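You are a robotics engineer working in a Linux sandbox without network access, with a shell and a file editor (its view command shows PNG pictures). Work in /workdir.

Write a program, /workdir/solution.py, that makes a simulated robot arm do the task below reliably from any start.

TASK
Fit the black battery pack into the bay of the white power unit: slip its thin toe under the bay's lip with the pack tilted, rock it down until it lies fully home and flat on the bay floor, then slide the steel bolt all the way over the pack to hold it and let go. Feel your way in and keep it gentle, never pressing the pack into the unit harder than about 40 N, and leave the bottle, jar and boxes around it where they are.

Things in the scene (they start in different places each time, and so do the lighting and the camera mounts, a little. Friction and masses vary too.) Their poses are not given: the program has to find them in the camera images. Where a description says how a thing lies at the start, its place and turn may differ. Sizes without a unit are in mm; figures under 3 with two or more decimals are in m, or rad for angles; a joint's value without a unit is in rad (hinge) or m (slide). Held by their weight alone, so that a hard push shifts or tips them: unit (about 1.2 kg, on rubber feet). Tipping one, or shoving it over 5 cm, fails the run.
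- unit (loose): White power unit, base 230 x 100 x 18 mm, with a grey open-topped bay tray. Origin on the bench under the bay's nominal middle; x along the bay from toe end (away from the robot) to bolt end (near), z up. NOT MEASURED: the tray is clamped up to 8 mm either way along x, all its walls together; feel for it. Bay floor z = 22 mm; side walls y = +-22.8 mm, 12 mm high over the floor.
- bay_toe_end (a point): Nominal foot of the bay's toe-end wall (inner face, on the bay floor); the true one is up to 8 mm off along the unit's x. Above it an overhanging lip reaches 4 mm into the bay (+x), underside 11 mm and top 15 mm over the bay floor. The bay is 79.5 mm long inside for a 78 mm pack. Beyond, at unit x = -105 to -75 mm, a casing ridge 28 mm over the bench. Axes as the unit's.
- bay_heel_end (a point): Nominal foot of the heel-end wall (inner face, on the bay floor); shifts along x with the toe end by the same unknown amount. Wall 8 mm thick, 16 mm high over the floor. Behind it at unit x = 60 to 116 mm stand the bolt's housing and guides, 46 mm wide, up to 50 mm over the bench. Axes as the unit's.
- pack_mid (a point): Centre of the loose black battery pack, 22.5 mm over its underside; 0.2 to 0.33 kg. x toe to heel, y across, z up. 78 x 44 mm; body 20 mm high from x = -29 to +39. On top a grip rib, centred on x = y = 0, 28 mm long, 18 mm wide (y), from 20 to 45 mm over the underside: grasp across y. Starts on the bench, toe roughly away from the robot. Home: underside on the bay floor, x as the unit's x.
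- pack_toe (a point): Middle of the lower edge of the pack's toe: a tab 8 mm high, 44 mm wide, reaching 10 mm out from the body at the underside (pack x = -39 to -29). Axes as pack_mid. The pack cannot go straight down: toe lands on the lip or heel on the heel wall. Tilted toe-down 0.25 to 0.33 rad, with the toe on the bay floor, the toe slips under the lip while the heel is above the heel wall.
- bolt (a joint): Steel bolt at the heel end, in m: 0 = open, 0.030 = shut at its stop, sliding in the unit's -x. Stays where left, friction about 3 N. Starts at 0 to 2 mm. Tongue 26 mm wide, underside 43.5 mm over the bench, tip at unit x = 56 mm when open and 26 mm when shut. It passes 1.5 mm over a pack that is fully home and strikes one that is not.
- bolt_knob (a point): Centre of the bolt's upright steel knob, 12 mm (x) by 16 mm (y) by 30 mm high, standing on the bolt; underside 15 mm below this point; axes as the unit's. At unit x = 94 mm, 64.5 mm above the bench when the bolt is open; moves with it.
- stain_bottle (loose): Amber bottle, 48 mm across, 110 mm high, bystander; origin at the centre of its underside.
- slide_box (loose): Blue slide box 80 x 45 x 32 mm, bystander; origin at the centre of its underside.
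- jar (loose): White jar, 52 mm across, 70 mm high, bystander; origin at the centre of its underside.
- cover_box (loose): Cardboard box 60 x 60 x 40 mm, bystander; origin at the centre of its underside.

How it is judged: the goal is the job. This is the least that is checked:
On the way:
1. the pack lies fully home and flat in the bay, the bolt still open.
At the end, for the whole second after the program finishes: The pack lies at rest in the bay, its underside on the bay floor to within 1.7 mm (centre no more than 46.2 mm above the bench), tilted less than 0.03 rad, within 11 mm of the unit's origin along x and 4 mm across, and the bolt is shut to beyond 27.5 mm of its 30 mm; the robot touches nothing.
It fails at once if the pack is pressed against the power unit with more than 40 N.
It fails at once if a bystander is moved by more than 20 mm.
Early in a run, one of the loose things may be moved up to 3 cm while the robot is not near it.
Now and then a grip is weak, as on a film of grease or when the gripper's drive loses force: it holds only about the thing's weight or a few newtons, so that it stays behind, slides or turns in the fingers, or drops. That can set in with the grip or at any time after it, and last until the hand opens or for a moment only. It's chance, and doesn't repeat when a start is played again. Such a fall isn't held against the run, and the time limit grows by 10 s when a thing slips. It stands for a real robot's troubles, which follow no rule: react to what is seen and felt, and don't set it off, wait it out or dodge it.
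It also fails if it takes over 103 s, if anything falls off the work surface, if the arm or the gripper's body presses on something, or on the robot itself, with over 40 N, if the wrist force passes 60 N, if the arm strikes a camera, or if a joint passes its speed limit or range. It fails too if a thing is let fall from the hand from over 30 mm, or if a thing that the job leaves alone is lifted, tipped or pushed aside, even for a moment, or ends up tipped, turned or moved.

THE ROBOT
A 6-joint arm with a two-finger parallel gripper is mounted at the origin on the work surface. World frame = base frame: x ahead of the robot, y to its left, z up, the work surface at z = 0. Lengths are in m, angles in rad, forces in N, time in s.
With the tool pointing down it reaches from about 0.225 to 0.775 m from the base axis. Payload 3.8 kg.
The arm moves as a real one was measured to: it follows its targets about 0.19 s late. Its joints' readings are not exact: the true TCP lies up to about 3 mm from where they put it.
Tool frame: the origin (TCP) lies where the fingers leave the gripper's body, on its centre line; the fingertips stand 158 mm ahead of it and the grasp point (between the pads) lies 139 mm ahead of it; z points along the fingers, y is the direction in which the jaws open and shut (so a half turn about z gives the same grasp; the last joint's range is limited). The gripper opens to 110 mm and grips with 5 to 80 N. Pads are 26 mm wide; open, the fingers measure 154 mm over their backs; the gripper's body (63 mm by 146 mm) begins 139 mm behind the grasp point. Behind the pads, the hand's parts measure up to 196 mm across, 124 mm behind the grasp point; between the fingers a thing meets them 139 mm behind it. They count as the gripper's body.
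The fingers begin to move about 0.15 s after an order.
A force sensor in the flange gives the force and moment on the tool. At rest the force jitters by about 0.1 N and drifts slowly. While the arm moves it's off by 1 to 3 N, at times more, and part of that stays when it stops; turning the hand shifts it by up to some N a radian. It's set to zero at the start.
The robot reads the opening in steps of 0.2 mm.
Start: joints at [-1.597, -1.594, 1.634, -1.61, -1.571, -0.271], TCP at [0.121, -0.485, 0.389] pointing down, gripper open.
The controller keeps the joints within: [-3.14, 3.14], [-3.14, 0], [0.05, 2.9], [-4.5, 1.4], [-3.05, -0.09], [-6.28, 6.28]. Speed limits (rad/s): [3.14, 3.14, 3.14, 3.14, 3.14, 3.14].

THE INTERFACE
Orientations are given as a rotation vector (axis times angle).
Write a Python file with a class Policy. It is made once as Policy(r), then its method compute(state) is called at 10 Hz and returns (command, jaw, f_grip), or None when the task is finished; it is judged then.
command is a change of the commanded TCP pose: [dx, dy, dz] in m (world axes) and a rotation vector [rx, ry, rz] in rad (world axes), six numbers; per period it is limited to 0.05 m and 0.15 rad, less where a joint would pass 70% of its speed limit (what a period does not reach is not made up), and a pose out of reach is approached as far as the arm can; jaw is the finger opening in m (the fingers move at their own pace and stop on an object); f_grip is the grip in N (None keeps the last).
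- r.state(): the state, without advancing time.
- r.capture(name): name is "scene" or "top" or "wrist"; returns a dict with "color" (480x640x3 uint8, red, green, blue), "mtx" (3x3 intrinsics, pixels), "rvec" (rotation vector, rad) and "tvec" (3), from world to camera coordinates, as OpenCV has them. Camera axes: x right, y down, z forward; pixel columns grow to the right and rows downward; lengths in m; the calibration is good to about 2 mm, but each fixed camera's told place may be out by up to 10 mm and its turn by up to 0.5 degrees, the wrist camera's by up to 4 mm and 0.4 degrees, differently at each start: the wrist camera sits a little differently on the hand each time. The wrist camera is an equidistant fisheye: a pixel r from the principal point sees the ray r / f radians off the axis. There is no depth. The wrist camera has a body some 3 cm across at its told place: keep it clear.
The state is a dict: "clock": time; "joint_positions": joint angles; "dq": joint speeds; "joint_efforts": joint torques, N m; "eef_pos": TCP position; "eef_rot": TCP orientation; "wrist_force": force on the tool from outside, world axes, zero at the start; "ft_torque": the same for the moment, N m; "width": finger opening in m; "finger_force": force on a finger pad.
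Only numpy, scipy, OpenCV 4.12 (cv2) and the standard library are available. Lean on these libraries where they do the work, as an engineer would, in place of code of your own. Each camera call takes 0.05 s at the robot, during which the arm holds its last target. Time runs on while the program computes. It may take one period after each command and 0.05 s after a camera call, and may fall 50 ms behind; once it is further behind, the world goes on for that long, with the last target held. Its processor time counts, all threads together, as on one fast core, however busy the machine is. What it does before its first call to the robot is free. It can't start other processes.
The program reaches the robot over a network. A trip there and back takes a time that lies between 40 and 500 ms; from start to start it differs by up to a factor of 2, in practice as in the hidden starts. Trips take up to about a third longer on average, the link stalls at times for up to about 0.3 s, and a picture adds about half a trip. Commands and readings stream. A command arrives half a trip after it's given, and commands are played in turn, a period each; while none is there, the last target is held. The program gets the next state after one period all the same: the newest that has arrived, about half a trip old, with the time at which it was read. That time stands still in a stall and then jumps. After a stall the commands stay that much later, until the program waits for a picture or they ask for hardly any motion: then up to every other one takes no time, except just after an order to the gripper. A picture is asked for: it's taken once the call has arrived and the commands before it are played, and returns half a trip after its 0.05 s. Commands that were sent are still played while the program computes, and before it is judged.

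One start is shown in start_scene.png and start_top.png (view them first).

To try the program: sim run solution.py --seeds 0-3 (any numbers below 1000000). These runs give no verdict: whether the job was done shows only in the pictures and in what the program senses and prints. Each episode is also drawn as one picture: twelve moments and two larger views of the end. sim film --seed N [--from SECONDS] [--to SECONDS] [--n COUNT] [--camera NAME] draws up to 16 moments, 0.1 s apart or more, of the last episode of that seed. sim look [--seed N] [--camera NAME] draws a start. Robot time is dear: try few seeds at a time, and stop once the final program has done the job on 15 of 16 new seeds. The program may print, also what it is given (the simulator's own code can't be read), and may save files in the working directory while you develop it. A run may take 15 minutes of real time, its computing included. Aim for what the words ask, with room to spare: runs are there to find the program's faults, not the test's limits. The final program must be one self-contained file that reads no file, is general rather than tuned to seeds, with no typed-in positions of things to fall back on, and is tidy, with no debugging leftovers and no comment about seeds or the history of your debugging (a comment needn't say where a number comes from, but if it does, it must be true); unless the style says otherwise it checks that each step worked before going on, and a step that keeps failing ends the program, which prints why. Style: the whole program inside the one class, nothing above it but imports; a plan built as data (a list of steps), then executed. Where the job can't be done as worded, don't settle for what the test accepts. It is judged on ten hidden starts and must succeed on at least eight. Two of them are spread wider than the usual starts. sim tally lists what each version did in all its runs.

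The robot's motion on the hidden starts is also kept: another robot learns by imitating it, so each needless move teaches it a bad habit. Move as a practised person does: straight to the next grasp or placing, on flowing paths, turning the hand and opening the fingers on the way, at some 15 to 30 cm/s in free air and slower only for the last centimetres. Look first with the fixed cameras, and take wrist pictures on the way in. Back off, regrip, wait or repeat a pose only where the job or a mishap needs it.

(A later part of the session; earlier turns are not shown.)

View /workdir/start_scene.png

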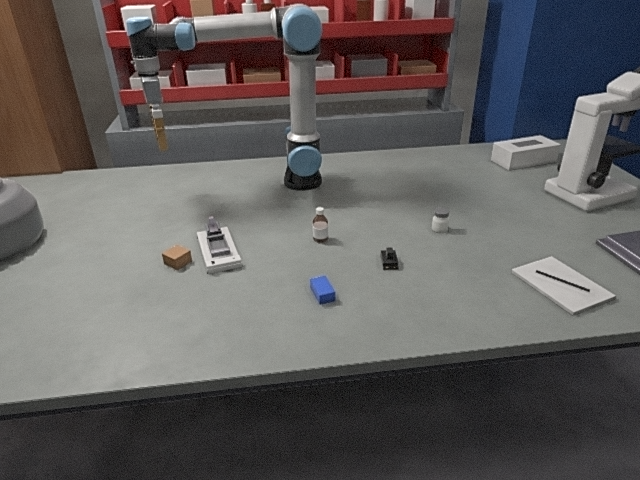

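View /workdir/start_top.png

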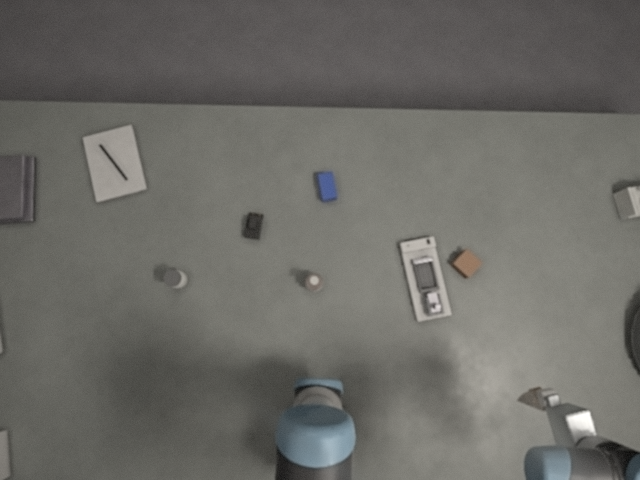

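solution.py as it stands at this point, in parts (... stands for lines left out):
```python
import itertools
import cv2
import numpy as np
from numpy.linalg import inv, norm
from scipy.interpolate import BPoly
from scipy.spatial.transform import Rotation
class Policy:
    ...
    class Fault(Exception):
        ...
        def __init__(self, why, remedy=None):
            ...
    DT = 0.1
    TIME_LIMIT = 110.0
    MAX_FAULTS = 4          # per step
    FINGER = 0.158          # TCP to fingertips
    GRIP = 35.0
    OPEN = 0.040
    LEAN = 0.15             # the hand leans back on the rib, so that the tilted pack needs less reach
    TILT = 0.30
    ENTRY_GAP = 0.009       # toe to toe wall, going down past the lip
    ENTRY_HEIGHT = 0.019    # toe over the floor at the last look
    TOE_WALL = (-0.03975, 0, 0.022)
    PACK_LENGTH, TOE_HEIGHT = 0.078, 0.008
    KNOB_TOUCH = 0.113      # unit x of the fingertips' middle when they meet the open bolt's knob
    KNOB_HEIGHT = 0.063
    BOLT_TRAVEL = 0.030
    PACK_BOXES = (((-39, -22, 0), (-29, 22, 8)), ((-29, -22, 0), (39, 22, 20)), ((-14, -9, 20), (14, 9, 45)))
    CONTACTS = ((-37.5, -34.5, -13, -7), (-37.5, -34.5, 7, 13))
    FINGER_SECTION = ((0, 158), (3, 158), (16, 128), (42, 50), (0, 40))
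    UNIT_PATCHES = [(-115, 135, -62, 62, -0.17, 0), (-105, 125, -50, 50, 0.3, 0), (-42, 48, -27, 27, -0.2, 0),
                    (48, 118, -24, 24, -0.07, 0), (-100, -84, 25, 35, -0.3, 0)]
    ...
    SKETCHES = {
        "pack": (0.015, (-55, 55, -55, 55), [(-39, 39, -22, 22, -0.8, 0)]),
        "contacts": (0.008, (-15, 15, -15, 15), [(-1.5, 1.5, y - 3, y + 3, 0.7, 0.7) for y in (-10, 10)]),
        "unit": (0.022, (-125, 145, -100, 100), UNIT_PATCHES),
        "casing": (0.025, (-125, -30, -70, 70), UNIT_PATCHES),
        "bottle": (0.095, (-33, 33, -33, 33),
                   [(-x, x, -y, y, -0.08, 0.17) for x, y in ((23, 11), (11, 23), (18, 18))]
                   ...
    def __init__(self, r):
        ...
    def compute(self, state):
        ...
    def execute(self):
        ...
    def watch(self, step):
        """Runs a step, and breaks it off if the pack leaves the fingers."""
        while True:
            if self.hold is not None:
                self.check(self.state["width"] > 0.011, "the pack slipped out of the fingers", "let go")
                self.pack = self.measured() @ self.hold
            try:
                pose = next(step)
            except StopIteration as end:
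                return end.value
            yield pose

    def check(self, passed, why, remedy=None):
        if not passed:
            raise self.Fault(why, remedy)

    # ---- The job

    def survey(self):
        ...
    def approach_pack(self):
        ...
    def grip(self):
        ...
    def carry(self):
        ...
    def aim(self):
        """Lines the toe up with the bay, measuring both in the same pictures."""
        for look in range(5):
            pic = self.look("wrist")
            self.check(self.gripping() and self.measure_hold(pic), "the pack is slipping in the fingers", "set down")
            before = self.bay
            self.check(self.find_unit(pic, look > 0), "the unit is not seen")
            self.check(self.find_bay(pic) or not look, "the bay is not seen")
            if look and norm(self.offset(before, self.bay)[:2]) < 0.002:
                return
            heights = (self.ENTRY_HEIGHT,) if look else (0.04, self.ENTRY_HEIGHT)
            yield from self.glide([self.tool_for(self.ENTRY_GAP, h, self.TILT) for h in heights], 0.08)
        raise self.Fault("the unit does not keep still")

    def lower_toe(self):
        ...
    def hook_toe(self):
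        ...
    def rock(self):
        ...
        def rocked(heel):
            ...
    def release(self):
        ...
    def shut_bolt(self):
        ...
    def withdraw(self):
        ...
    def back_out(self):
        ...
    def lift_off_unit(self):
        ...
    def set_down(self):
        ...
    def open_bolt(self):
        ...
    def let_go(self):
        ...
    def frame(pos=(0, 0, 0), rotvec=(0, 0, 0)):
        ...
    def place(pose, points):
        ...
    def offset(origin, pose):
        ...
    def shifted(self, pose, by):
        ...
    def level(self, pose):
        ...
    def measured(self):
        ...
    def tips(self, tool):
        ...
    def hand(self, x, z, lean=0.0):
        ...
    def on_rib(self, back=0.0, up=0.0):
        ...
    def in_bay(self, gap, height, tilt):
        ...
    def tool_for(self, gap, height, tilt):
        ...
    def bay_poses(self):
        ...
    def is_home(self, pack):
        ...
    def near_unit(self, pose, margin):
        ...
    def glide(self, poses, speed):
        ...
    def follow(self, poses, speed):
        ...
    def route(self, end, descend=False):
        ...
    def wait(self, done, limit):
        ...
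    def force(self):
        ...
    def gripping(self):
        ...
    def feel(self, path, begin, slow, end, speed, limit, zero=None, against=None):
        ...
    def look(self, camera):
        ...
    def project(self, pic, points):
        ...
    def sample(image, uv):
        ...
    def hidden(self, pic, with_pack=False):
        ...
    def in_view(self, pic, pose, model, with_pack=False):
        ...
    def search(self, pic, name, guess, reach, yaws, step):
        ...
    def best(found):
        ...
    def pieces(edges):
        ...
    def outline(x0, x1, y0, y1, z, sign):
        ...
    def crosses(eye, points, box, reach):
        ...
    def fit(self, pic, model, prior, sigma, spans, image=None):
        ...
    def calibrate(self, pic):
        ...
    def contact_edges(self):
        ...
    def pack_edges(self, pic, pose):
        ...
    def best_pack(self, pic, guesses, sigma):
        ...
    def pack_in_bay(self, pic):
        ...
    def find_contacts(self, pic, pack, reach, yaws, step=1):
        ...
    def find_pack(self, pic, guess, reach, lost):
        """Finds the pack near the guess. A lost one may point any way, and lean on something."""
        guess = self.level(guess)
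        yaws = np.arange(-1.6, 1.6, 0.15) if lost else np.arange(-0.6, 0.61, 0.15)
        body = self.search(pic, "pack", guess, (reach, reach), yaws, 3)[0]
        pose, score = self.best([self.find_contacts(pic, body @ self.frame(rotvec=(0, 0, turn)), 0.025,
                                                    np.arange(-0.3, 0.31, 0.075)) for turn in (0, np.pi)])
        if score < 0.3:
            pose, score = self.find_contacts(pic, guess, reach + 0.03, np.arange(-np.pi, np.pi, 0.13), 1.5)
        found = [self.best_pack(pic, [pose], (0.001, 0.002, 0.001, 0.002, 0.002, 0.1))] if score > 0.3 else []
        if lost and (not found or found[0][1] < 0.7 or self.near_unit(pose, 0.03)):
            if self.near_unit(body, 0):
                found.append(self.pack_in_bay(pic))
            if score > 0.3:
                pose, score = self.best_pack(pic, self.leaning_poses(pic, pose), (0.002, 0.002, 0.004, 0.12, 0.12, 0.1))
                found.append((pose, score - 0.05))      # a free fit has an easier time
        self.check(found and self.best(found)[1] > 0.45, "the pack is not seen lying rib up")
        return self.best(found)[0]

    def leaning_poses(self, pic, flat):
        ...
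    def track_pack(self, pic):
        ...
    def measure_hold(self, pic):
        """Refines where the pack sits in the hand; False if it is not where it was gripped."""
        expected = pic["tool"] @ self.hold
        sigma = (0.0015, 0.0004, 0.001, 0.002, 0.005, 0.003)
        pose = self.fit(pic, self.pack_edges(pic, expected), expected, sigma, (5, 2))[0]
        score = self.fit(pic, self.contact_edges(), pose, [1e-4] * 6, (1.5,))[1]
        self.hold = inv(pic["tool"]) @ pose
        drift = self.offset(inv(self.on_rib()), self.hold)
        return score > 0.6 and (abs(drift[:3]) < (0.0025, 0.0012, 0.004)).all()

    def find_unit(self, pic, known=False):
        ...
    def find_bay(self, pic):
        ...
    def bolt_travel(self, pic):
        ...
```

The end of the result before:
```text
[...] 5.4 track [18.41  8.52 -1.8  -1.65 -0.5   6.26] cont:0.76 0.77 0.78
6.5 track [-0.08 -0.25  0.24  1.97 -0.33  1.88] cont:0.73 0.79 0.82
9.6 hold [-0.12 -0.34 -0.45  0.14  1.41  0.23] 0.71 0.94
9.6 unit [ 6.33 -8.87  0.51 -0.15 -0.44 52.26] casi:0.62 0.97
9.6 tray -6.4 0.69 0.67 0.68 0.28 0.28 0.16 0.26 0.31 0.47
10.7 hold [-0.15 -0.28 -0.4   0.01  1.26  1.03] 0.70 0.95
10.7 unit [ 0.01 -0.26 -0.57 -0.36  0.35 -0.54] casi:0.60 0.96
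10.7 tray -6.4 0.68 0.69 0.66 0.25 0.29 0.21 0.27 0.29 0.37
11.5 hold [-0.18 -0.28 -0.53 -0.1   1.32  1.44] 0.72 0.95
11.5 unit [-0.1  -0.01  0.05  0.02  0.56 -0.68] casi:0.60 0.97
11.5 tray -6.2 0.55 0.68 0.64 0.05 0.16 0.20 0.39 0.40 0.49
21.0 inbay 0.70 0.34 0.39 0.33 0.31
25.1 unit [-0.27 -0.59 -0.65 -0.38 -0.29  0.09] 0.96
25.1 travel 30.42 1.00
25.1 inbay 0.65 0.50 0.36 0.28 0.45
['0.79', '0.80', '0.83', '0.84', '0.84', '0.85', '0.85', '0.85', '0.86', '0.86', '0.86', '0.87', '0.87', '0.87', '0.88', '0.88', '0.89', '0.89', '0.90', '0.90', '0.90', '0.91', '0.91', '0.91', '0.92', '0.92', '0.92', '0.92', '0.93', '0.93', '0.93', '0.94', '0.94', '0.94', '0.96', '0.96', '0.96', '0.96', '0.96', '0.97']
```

```bash
cd /workdir; python3 - <<'E'
s=open('solution.py').read()
s=s.replace("if look else (0.04, self.ENTRY_HEIGHT)","if look else (0.045, 0.035, self.ENTRY_HEIGHT)").replace("found[0][1] < 0.7","found[0][1] < 0.62").replace("[1] > 0.45,","[1] > 0.42,").replace("return score > 0.6 and (abs(drift","return score > 0.5 and (abs(drift")
open('solution.py','w').write(s)
E
cat > inj.txt <<'E'
_Q=Policy
class Policy(_Q):
    left=None;cnt=0
    def compute(s,st):
        o=super().compute(st)
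        if o is None:return o
        m=TAG[1]
        if s.left is None and s.hold is not None:
            d=np.linalg.norm((s.pack-s.unit)[:2,3]);d0=np.linalg.norm((s.bench_spot-s.unit)[:2,3])
            s.cnt+=s.cur==dict(C='hook_toe',E='lower_toe').get(m)
            if (m=='A' and d<.75*d0) or (m=='B' and d<.09) or (m=='C' and s.cnt>4) or (m=='D' and d<.9*d0) or (m=='F' and d<.02) or (m=='E' and s.cnt>1):
                s.left=12 if m=='D' else 4;s.note('INJECT',m)
        if s.left:
            s.left-=1;return o[0],.0179 if m=='D' else .022,o[2]
        return o
E
cat > par.sh <<'E'
# par.sh TAG:seeds ...
for a in "$@"; do t=${a%%:*}; (cat solution.py; echo "TAG='$t'"; cat wrap.txt inj.txt) > dev_$t.py; sim run dev_$t.py --seeds ${a##*:} | grep -v '^[0-9]* run'; done
E
bash par.sh iA:4,5 iB:6,7 iC:8 iD:9
```

```text
seed 4: ran (9.47 s, 0.28 s of it while the program computed)
  peaks (forces smoothed over 0.04 s; joint_speed as a share of its limit): {'wrist_N': 9.22, 'joint_speed': 0.19}
  printed:
    /workdir/d/iA_21220960.pkl
    3.5 pack [ -6.5    5.14  -0.53  -0.81   0.84 -19.79] pack:0.80 cont:0.60 cont:0.07 0.76 0.78
    4.8 track [-0.27  0.15  1.12  2.59  1.62  1.72] cont:0.70 0.73 0.76
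    7.2 INJECT A
    8.0   shares 
    8.0 s, carry: the pack slipped out of the fingers
    8.0   shares 
    8.0 s, let go: the pack slipped out of the fingers
    8.0   shares 
    8.0 s, let go: the pack slipped out of the fingers
    8.0   shares 
    8.0 s, let go: the pack slipped out of the fingers
    8.0   shares 
    8.0 s, let go: the pack slipped out of the fingers
    Giving up: 'let go' keeps failing (the pack slipped out of the fingers).
seed 5: ran (10.72 s, 0.18 s of it while the program computed)
  peaks (forces smoothed over 0.04 s; joint_speed as a share of its limit): {'wrist_N': 12.24, 'joint_speed': 0.37}
  printed:
    /workdir/d/iA_21220934.pkl
    4.3 pack [-22.1   -3.09   1.07   0.07   0.01 -13.34] pack:0.82 cont:0.55 cont:0.07 0.66 0.67
    5.6 track [ 0.17 -0.18 -0.07 -0.53  0.96 -1.73] cont:0.66 0.74 0.73
    8.3 INJECT A
    9.2   shares 
    9.2 s, carry: the pack slipped out of the fingers
    9.2   shares 
    9.2 s, let go: the pack slipped out of the fingers
    9.2   shares 
    9.2 s, let go: the pack slipped out of the fingers
    9.2   shares 
    9.2 s, let go: the pack slipped out of the fingers
    9.2   shares 
    9.2 s, let go: the pack slipped out of the fingers
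    Giving up: 'let go' keeps failing (the pack slipped out of the fingers).
seed 4 drawn, picture: /workdir/pics/film_15_4.png
seed 5 drawn, picture: /workdir/pics/film_15_5.png
seed 6: ran (10.72 s, 0.37 s of it while the program computed)
  peaks (forces smoothed over 0.04 s; joint_speed as a share of its limit): {'wrist_N': 9.45, 'joint_speed': 0.22}
  printed:
    /workdir/d/iB_21232413.pkl
    4.0 pack [ -0.94  -1.59   0.8    0.56   1.1  -45.06] pack:0.84 cont:0.57 cont:0.06 0.76 0.79
    5.3 track [-0.06  0.26  0.64  0.22  2.23  3.03] cont:0.71 0.79 0.79
    8.3 INJECT B
    8.8   shares 
    8.8 s, aim: the pack is slipping in the fingers
    9.3   shares 
    9.3 s, set down: the pack slipped out of the fingers
    9.3   shares 
    9.3 s, let go: the pack slipped out of the fingers
    9.3   shares 
    9.3 s, let go: the pack slipped out of the fingers
    9.3   shares 
    9.3 s, let go: the pack slipped out of the fingers
    9.3   shares 
    9.3 s, let go: the pack slipped out of the fingers
    Giving up: 'let go' keeps failing (the pack slipped out of the fingers).
seed 7: ran (10.57 s, 0.18 s of it while the program computed)
  peaks (forces smoothed over 0.04 s; joint_speed as a share of its limit): {'wrist_N': 12.14, 'joint_speed': 0.26}
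  printed:
    /workdir/d/iB_21232441.pkl
    3.9 pack [  -6.37   -2.62   -0.03    0.15   -1.87 -128.16] pack:0.85 cont:0.43 cont:0.11 0.81 0.81
    5.0 track [-0.15  0.23 -0.47  0.11 -2.15  3.15] cont:0.45 0.83 0.83
    8.0 INJECT B
    8.6   shares 
    8.6 s, aim: the pack is slipping in the fingers
    9.1   shares 
    9.1 s, set down: the pack slipped out of the fingers
    9.1   shares 
    9.1 s, let go: the pack slipped out of the fingers
    9.1   shares 
    9.1 s, let go: the pack slipped out of the fingers
    9.1   shares 
    9.1 s, let go: the pack slipped out of the fingers
    9.1   shares 
    9.1 s, let go: the pack slipped out of the fingers
    Giving up: 'let go' keeps failing (the pack slipped out of the fingers).
seed 6 drawn, picture: /workdir/pics/film_17_6.png
seed 7 drawn, picture: /workdir/pics/film_17_7.png
seed 8: ran (26.06 s, 0.8 s of it while the program computed)
  peaks (forces smoothed over 0.04 s; joint_speed as a share of its limit): {'wrist_N': 8.85, 'joint_speed': 0.26}
  printed:
    /workdir/d/iC_21245001.pkl
    3.3 pack [-12.23 -17.75  -1.59  -2.61   0.92  60.22] pack:0.84 cont:0.52 cont:0.05 0.86 0.88
    4.7 track [ 0.07  0.02  1.02  1.57  1.71 -0.91] cont:0.73 0.71 0.73
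    9.2 hold [ 0.14  0.44 -1.67 -0.07 -1.66 -0.86] 0.79 0.93
    9.2 unit [ -0.93  -6.31  -0.51   0.54  -0.24 -25.14] casi:0.54 0.96
    9.2 tray -0.2 0.24 0.40 0.40 0.74 0.76 0.79 0.28 0.22 0.26
    10.2 hold [-0.1   0.5  -1.19 -0.3  -1.02 -0.47] 0.84 0.91
    10.2 unit [ 0.36  0.17 -0.13 -0.04  0.12 -0.61] 0.88
    10.2 tray -0.5 0.30 0.43 0.43 0.71 0.70 0.26 0.34 0.41 0.34
    12.7 lower_toe felt 0.15
    13.0 INJECT C
    15.5 hook_toe felt 1.13
    15.7 rock felt 23.72
    15.7   shares 
    15.7 s, rock: the heel is caught
    17.6 unit [-0.35  0.47 -0.4  -0.22 -0.17  1.82] casi:0.64 0.93
    17.6 inbay 0.63 0.60 0.60 0.40 0.48
    17.6 pack [ 2.05  0.35 21.65  0.44 -0.27  0.01] 
    17.6 home? [ 1.79 -0.15  0.53  0.15  0.01 -1.91] 
    20.1 inbay 0.62 0.44 0.38 0.34 0.42
    20.1 home? [ 1.98 -0.55  0.78 -0.06 -0.57 -0.19] 
    22.0 shut_bolt felt None
    23.5 shut_bolt felt 29.37
    24.7 unit [-0.31 -0.35 -0.01  0.54 -0.39 -2.04] 0.94
    24.7 travel 30.35 0.98
    Done: the pack is home and the bolt is shut.
seed 8 drawn, picture: /workdir/pics/film_18_8.png
seed 9: ran (10.89 s, 0.44 s of it while the program computed)
  peaks (forces smoothed over 0.04 s; joint_speed as a share of its limit): {'wrist_N': 8.47, 'joint_speed': 0.23}
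  printed:
    /workdir/d/iD_21288104.pkl
    4.5 pack [  11.05  -31.57    0.58   -1.38   -1.01 -133.65] pack:0.66 cont:0.58 cont:0.04 0.63 0.64
    5.7 track [0.42 0.75 1.18 0.28 0.75 2.53] cont:0.69 0.70 0.73
    7.9 INJECT D
    9.5   shares 
    9.5 s, carry: the pack slipped out of the fingers
    9.5   shares 
    9.5 s, let go: the pack slipped out of the fingers
    9.5   shares 
    9.5 s, let go: the pack slipped out of the fingers
    9.5   shares 
    9.5 s, let go: the pack slipped out of the fingers
    9.5   shares 
    9.5 s, let go: the pack slipped out of the fingers
    Giving up: 'let go' keeps failing (the pack slipped out of the fingers).
seed 9 drawn, picture: /workdir/pics/film_19_9.png
```

```bash
cd /workdir; python3 - <<'E'
s=open('solution.py').read()
a=s.index("        while True:\n            if self.hold");b=s.index("    def check(")
s=s[:a]+'''        while True:
            try:
                pose = next(step)
            except StopIteration as end:
                return end.value
            if self.hold is not None:
                self.check(self.state["width"] > 0.011, "the pack slipped out of the fingers", "let go")
                self.pack = self.measured() @ self.hold
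            yield pose

'''+s[b:]
open('solution.py','w').write(s)
import cv2,numpy as np
I=[cv2.imread(f'pics/film_{k}.png')[675:] for k in('15_4','15_5','17_6','17_7','19_9')]
cv2.imwrite('m.png',np.vstack([np.hstack([i[:,:600] for i in I[:3]]),np.hstack([I[3][:,:600],I[4][:,:600],I[1][:,600:]])]))
E
```

View /workdir/m.png

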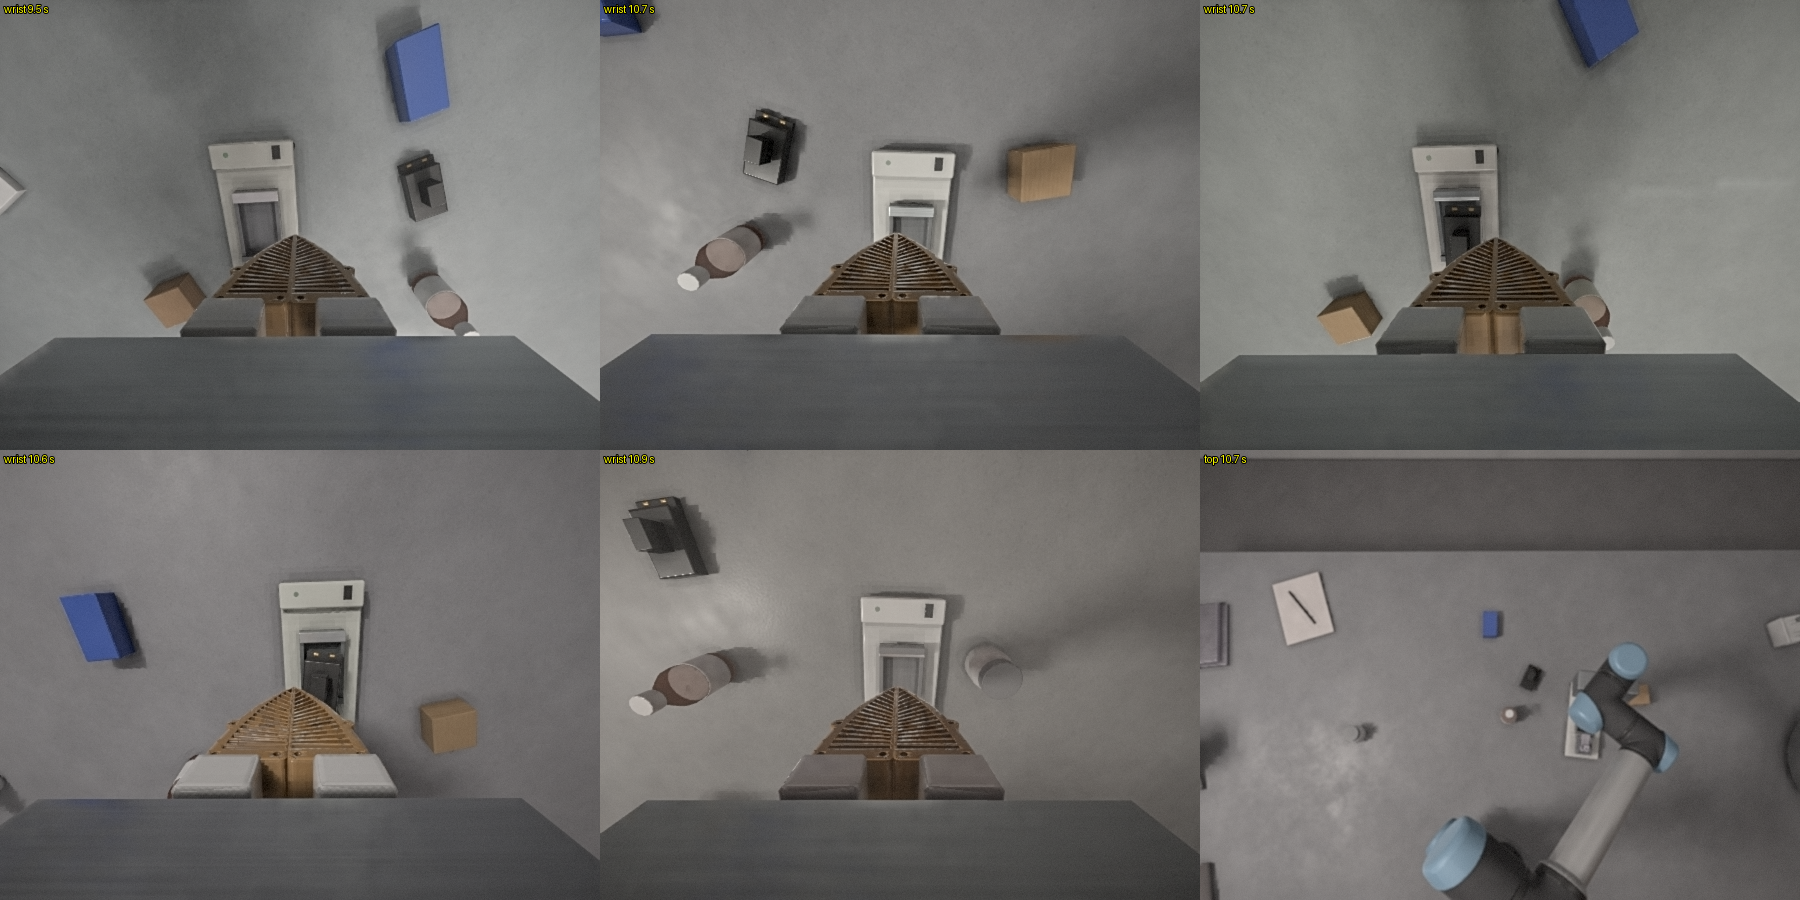

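```bash
cd /workdir; python3 - <<'E'
s=open('solution.py').read()
s=s.replace('''                self.pack = self.measured() @ self.hold
''','''                if self.state["width"] < 0.020:
                    self.pack = self.measured() @ self.hold
''')
open('solution.py','w').write(s)
E
bash par.sh jA:5 jB:6,7 jE:10 jF:11 | cut -c1-170
```

```text
seed 5: ran (32.64 s, 0.46 s of it while the program computed)
  peaks (forces smoothed over 0.04 s; joint_speed as a share of its limit): {'wrist_N': 19.23, 'joint_speed': 0.37}
  printed:
    /workdir/d/jA_21324460.pkl
    4.4 pack [-22.07  -3.08   1.09   0.06   0.16 -12.74] pack:0.82 cont:0.55 cont:0.06 0.69 0.69
    5.8 track [ 0.16 -0.31  0.04 -1.27  1.3  -4.84] cont:0.69 0.73 0.72
    8.5 INJECT A
    9.5   shares 
    9.5 s, carry: the pack slipped out of the fingers
    11.7 pack [  -7.34   30.12    1.22    0.1     0.86 -218.96] pack:0.84 cont:0.55 cont:0.07 0.74 0.73
    11.7 home? [-114.49 -201.9   -20.78    0.17    0.86 -381.94] 
    13.2 track [ 0.24  0.19 -0.71  0.16  2.74 -4.47] cont:0.71 0.77 0.77
    16.4 hold [ 0.26  0.17 -0.89 -0.04  2.68  1.4 ] 0.74 0.84
    16.4 unit [ -2.39  -0.03   1.44  -0.61   0.29 -29.09] casi:0.81 0.96
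    16.4 tray 7.7 0.34 0.29 0.29 0.26 0.26 0.27 0.24 0.55 0.53
    17.4 hold [ 0.06  0.15 -0.47  0.14  5.42  2.03] 0.76 0.88
    17.4 unit [ 0.02 -0.01 -0.18 -0.88  0.55  0.68] 0.95
    17.4 tray 7.8 0.41 0.33 0.32 0.47 0.49 0.51 0.53 0.65 0.68
    19.7 lower_toe felt -0.00
    21.7 hook_toe felt 2.84
    24.8 rock felt -1.05
    26.9 inbay 0.62 0.57 0.35 0.34 0.40
    26.9 home? [ 0.16 -0.66  0.35  0.34 -0.39 -2.81] 
    28.9 shut_bolt felt None
    30.1 shut_bolt felt 28.64
    31.2 unit [-0.39 -0.51 -0.65 -0.37  0.08  0.95] 0.97
    31.2 travel 30.17 1.00
    Done: the pack is home and the bolt is shut.
seed 5 drawn, picture: /workdir/pics/film_20_5.png
seed 6: ran (31.44 s, 0.73 s of it while the program computed)
  peaks (forces smoothed over 0.04 s; joint_speed as a share of its limit): {'wrist_N': 9.45, 'joint_speed': 0.33}
  printed:
    /workdir/d/jB_21361022.pkl
    4.0 pack [ -0.94  -1.59   0.84   0.43   1.15 -44.93] pack:0.84 cont:0.57 cont:0.06 0.79 0.80
    5.3 track [-0.06  0.26  0.62  0.19  2.36  3.41] cont:0.70 0.77 0.78
    8.3 INJECT B
    8.8   shares 
    8.8 s, aim: the pack is slipping in the fingers
    9.3   shares 
    9.3 s, set down: the pack slipped out of the fingers
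    11.1 unit [-1.25  0.34 -0.05 -0.07  0.14 28.09] casi:0.63 0.95
    11.1 tray -5.0 0.37 0.47 0.49 0.20 0.24 0.28 0.47 0.47 0.25
    11.1 inbay 0.31 0.28 0.28 0.26 0.32
    11.1 pack [ -3.37   4.22  35.12  -7.74 -88.02 -10.65] 0.42 0.38 0.65 0.62 0.59
    11.1 home? [  9.13   5.65  13.16  -8.89 -88.05 -38.49] 
    12.5 track [  1.86  -0.18   2.86   2.5    2.13 -10.07] cont:0.60 0.61 0.63
    15.1 carry felt None
    16.4 hold [-0.98  0.17 -1.72  0.01  0.29  1.  ] 0.81 0.82
    16.4 unit [ 0.35 -0.23  0.4  -0.04  0.12  0.28] casi:0.43 0.97
    16.4 tray -6.0 0.50 0.66 0.66 0.40 0.24 0.24 0.25 0.24 0.25
    17.4 hold [-0.75  0.19 -2.34  0.06  0.22  3.13] 0.74 0.81
    17.4 unit [-0.04 -0.06  0.15  0.09  0.73 -0.4 ] 0.96
    17.4 tray -6.0 0.12 0.69 0.61 0.39 0.42 0.38 0.21 0.50 0.49
    19.7 lower_toe felt -1.16
    21.6 hook_toe felt 2.67
    24.1 rock felt 0.75
    26.2 inbay 0.62 0.55 0.45 0.28 0.40
    26.2 home? [ 0.21 -0.32  0.33 -0.34 -0.36  2.77] 
    27.8 shut_bolt felt None
    29.1 shut_bolt felt 29.42
    30.1 unit [-0.35 -0.15 -0.28 -0.14 -0.09  0.52] 0.97
    30.1 travel 29.73 1.00
    Done: the pack is home and the bolt is shut.
seed 7: ran (33.06 s, 0.72 s of it while the program computed)
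  peaks (forces smoothed over 0.04 s; joint_speed as a share of its limit): {'wrist_N': 13.35, 'joint_speed': 0.35}
  printed:
    /workdir/d/jB_21361005.pkl
    4.0 pack [  -6.38   -2.63   -0.02   -0.19   -1.91 -128.41] pack:0.85 cont:0.43 cont:0.12 0.81 0.81
    5.2 track [-0.07  0.18 -0.75  0.74 -1.58  2.27] cont:0.46 0.84 0.83
    8.2 INJECT B
    8.8   shares 
    8.8 s, aim: the pack is slipping in the fingers
    9.3   shares 
    9.3 s, set down: the pack slipped out of the fingers
    11.1 unit [-19.34 -14.15   0.08  -0.02  -0.14  41.11] casi:0.54 0.94
    11.1 tray -0.4 0.32 0.31 0.42 0.44 0.44 0.41 0.19 0.12 0.24
    11.1 inbay 0.24 0.24 0.30 0.24 0.31
    11.1 pack [  -8.58  -14.59   23.09  209.36 -222.28  -65.06] 0.48 0.32 0.59 0.49 0.60
    11.1 home? [  16.83   -2.86    1.    204.81 -226.47 -105.95] 
    12.8 track [ 2.93  4.83  5.89  1.07  2.26 -5.71] cont:0.75 0.43 0.48
    13.7 track [0.4  0.5  5.05 0.66 0.32 5.36] cont:0.73 0.50 0.52
    16.2 carry felt None
    17.5 hold [-0.68 -0.19  0.42 -0.17  0.79  2.76] 0.77 0.95
    17.5 unit [-0.09  0.36  0.45 -0.31 -0.14  0.29] casi:0.56 0.97
    17.5 tray -0.7 0.24 0.32 0.32 0.52 0.51 0.52 0.28 0.27 0.21
    18.4 hold [-0.69 -0.25  0.79 -0.19  2.    3.5 ] 0.61 0.96
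    18.4 unit [-0.14  0.06 -0.13 -0.15 -0.11 -0.08] 0.98
    18.4 tray -0.9 0.30 0.29 0.29 0.45 0.44 0.38 0.30 0.30 0.34
    20.6 lower_toe felt -0.37
    22.6 hook_toe felt 2.84
    25.6 rock felt -0.78
    27.6 inbay 0.51 0.48 0.36 0.34 0.41
    27.6 home? [ 0.47 -0.96  0.74  0.02 -0.27 -1.48] 
    29.4 shut_bolt felt None
    30.6 shut_bolt felt 28.86
    31.7 unit [-0.19 -0.82 -0.65 -0.09 -0.47  0.03] 0.95
    31.7 travel 30.29 1.00
    Done: the pack is home and the bolt is shut.
seed 6 drawn, picture: /workdir/pics/film_22_6.png
seed 7 drawn, picture: /workdir/pics/film_22_7.png
seed 10: ran (42.14 s, 0.83 s of it while the program computed)
  peaks (forces smoothed over 0.04 s; joint_speed as a share of its limit): {'wrist_N': 46.41, 'joint_speed': 0.22}
  printed:
    /workdir/d/jE_21402761.pkl
    3.7 pack [-3.56  0.04  0.84  0.4   2.02 43.64] pack:0.78 cont:0.57 cont:0.05 0.82 0.81
    5.1 track [ 0.28 -0.04 -0.12 -4.07  1.5   0.14] cont:0.73 0.75 0.77
    9.3 hold [ 0.35 -0.09 -1.47  0.13  1.07 -1.88] 0.70 0.79
    9.3 unit [12.58 -1.71  0.54 -0.14  0.44 -8.62] casi:0.63 0.97
    9.3 tray -9.7 0.38 0.36 0.35 0.34 0.36 0.45 0.31 0.79 0.79
    10.2 hold [ 0.41 -0.05 -1.79  0.18  1.96 -2.93] 0.63 0.76
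    10.2 unit [ 0.13 -0.02  0.04 -0.47  0.5  -0.07] 0.96
    10.2 tray -4.1 0.28 0.30 0.30 0.40 0.44 0.40 0.46 0.48 0.48
    10.8 hold [ 0.15 -0.01 -1.48  0.17  6.27 -3.67] 0.74 0.75
    10.8 unit [ 0.09 -0.04  0.01 -0.49  0.58  0.1 ] 0.96
    10.8 tray -7.0 0.37 0.36 0.30 0.37 0.31 0.51 0.47 0.68 0.67
    11.1 hold [ 0.12 -0.02 -1.84  0.12  8.81 -4.22] 0.74 0.74
    11.1 unit [-0.09  0.09 -0.   -0.31  0.36  0.32] 0.98
    11.1 tray -4.4 0.28 0.36 0.37 0.28 0.31 0.33 0.48 0.73 0.72
    11.7 hold [ 0.07 -0.02 -2.33  0.06 11.66 -3.85] 0.76 0.76
    11.7 unit [ 0.1  -0.03 -0.08 -0.32  0.3   0.06] 0.97
    11.7 tray -0.3 0.26 0.27 0.35 0.44 0.33 0.29 0.61 0.78 0.79
    12.0 s, aim: the unit does not keep still
    12.8 hold [ 0.16 -0.03 -2.53 -0.01 12.7  -3.61] 0.75 0.77
    12.8 unit [ 0.06 -0.03 -0.15  1.24 -1.6  -0.12] casi:0.65 0.98
    12.8 tray 7.2 0.46 0.36 0.35 0.30 0.14 0.30 0.24 0.85 0.86
    13.9 hold [ 0.13 -0.07 -2.44  0.   13.33 -4.62] 0.73 0.74
    13.9 unit [-0.14  0.07  0.23 -0.2   0.65  0.3 ] 0.96
    13.9 tray 7.3 0.33 0.26 0.33 0.27 0.17 0.36 0.35 0.66 0.65
    14.0 INJECT E
    14.8 lower_toe felt 13.47
    14.8   shares 
    14.8 s, lower toe: the pack landed on the tray's rim
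    15.7 hold [ 0.63  0.07 -3.69  0.06 13.88 -6.64] 0.33 0.34
    15.7   shares 
    15.7 s, aim: the pack is slipping in the fingers
    20.2 set_down felt 19.32
    21.9 pack [-3.86 -0.16 -0.14  0.27  1.32  5.5 ] pack:0.79 cont:0.56 cont:0.04 0.81 0.82
    21.9 home? [-66.21 425.66 -22.52   0.76   0.05 150.71] 
    23.1 track [-0.09  0.21  1.57 -4.91  1.11  3.84] cont:0.72 0.79 0.82
    27.6 hold [ 0.31  0.09 -0.43  0.07  0.63 -0.62] 0.72 0.83
    27.6 unit [-0.06 -0.02 -0.3   0.36 -0.71  0.55] casi:0.66 0.98
    27.6 tray 7.4 0.40 0.38 0.36 0.33 0.34 0.44 0.43 0.84 0.86
    28.6 hold [ 0.17  0.08 -1.14  0.17  3.47 -0.91] 0.77 0.84
    28.6 unit [ 0.06 -0.05  0.29 -0.33  0.6  -0.45] 0.97
    28.6 tray 7.5 0.27 0.24 0.22 0.29 0.25 0.32 0.29 0.67 0.65
    30.5 lower_toe felt 1.02
    32.2 hook_toe felt 2.58
    35.0 rock felt -0.93
    37.0 inbay 0.59 0.44 0.34 0.33 0.45
    37.0 home? [-0.49 -0.16  0.32  0.16 -0.08  0.91] 
    38.7 shut_bolt felt None
    39.8 shut_bolt felt 28.66
    40.8 unit [-0.85 -0.08  0.07 -0.07  0.14 -0.54] 0.98
    40.8 travel 29.57 1.00
    Done: the pack is home and the bolt is shut.
seed 10 drawn, picture: /workdir/pics/film_23_10.png
seed 11: ran (31.12 s, 0.67 s of it while the program computed)
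  peaks (forces smoothed over 0.04 s; joint_speed as a share of its limit): {'wrist_N': 19.89, 'joint_speed': 0.31}
  printed:
    /workdir/d/jF_21455848.pkl
    3.1 pack [-21.58  11.88  -0.42   0.18   0.59 -44.68] pack:0.85 cont:0.53 cont:0.03 0.79 0.80
    4.6 track [ 0.5   0.79 -0.88 -0.2  -0.48  1.35] cont:0.67 0.85 0.85
    8.2 hold [ 0.35  0.06 -0.83  0.12  2.6  -1.55] 0.73 0.85
    8.2 unit [-9.89 -3.62  0.36 -0.05  0.09 20.19] casi:0.61 0.94
    8.2 tray 1.9 0.20 0.22 0.16 0.36 0.53 0.54 0.52 0.19 0.21
    8.2 INJECT F
    9.2   shares 
    9.2 s, aim: the pack is slipping in the fingers
    9.2   shares 
    9.2 s, set down: the pack slipped out of the fingers
    10.9 unit [ 0.04  0.87 -0.2   0.17 -0.15 -1.03] casi:0.68 0.94
    10.9 tray -5.8 0.44 0.53 0.52 0.05 0.44 0.39 0.40 0.29 0.26
    10.9 inbay 0.35 0.23 0.32 0.39 0.33
    10.9 pack [  -4.16    6.58   36.3    -3.18  -53.59 -148.51] 0.37 0.31 0.65 0.66 0.66
    10.9 home? [  18.37    8.99   14.14   -3.86  -53.51 -169.11] 
    12.2 track [-0.18 -0.02  0.64  0.32 -0.43  0.15] cont:0.67 0.64 0.64
    14.7 carry felt None
    16.1 hold [-0.24  0.18 -0.93 -0.06 -0.99  0.04] 0.81 0.94
    16.1 unit [-0.45 -0.39  0.01  0.09 -0.18  1.37] casi:0.58 0.95
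    16.1 tray 2.0 0.27 0.30 0.30 0.31 0.61 0.63 0.60 0.24 0.24
    17.0 hold [-0.41  0.21 -0.88  0.09 -0.36  0.3 ] 0.75 0.88
    17.0 unit [ 0.34 -0.03 -0.53 -0.11  0.51 -0.35] 0.96
    17.0 tray 2.3 0.39 0.32 0.49 0.55 0.55 0.58 0.57 0.24 0.26
    19.0 lower_toe felt 1.33
    21.0 hook_toe felt 1.88
    23.8 rock felt -0.60
    25.8 inbay 0.56 0.42 0.36 0.34 0.36
    25.8 home? [ 0.33 -0.18  0.56 -0.03 -0.05  1.14] 
    27.5 shut_bolt felt None
    28.7 shut_bolt felt 28.71
    29.7 unit [-1.08 -0.06  0.77  0.23  0.14 -0.47] 0.95
    29.7 travel 29.60 0.99
    Done: the pack is home and the bolt is shut.
seed 11 drawn, picture: /workdir/pics/film_24_11.png
```

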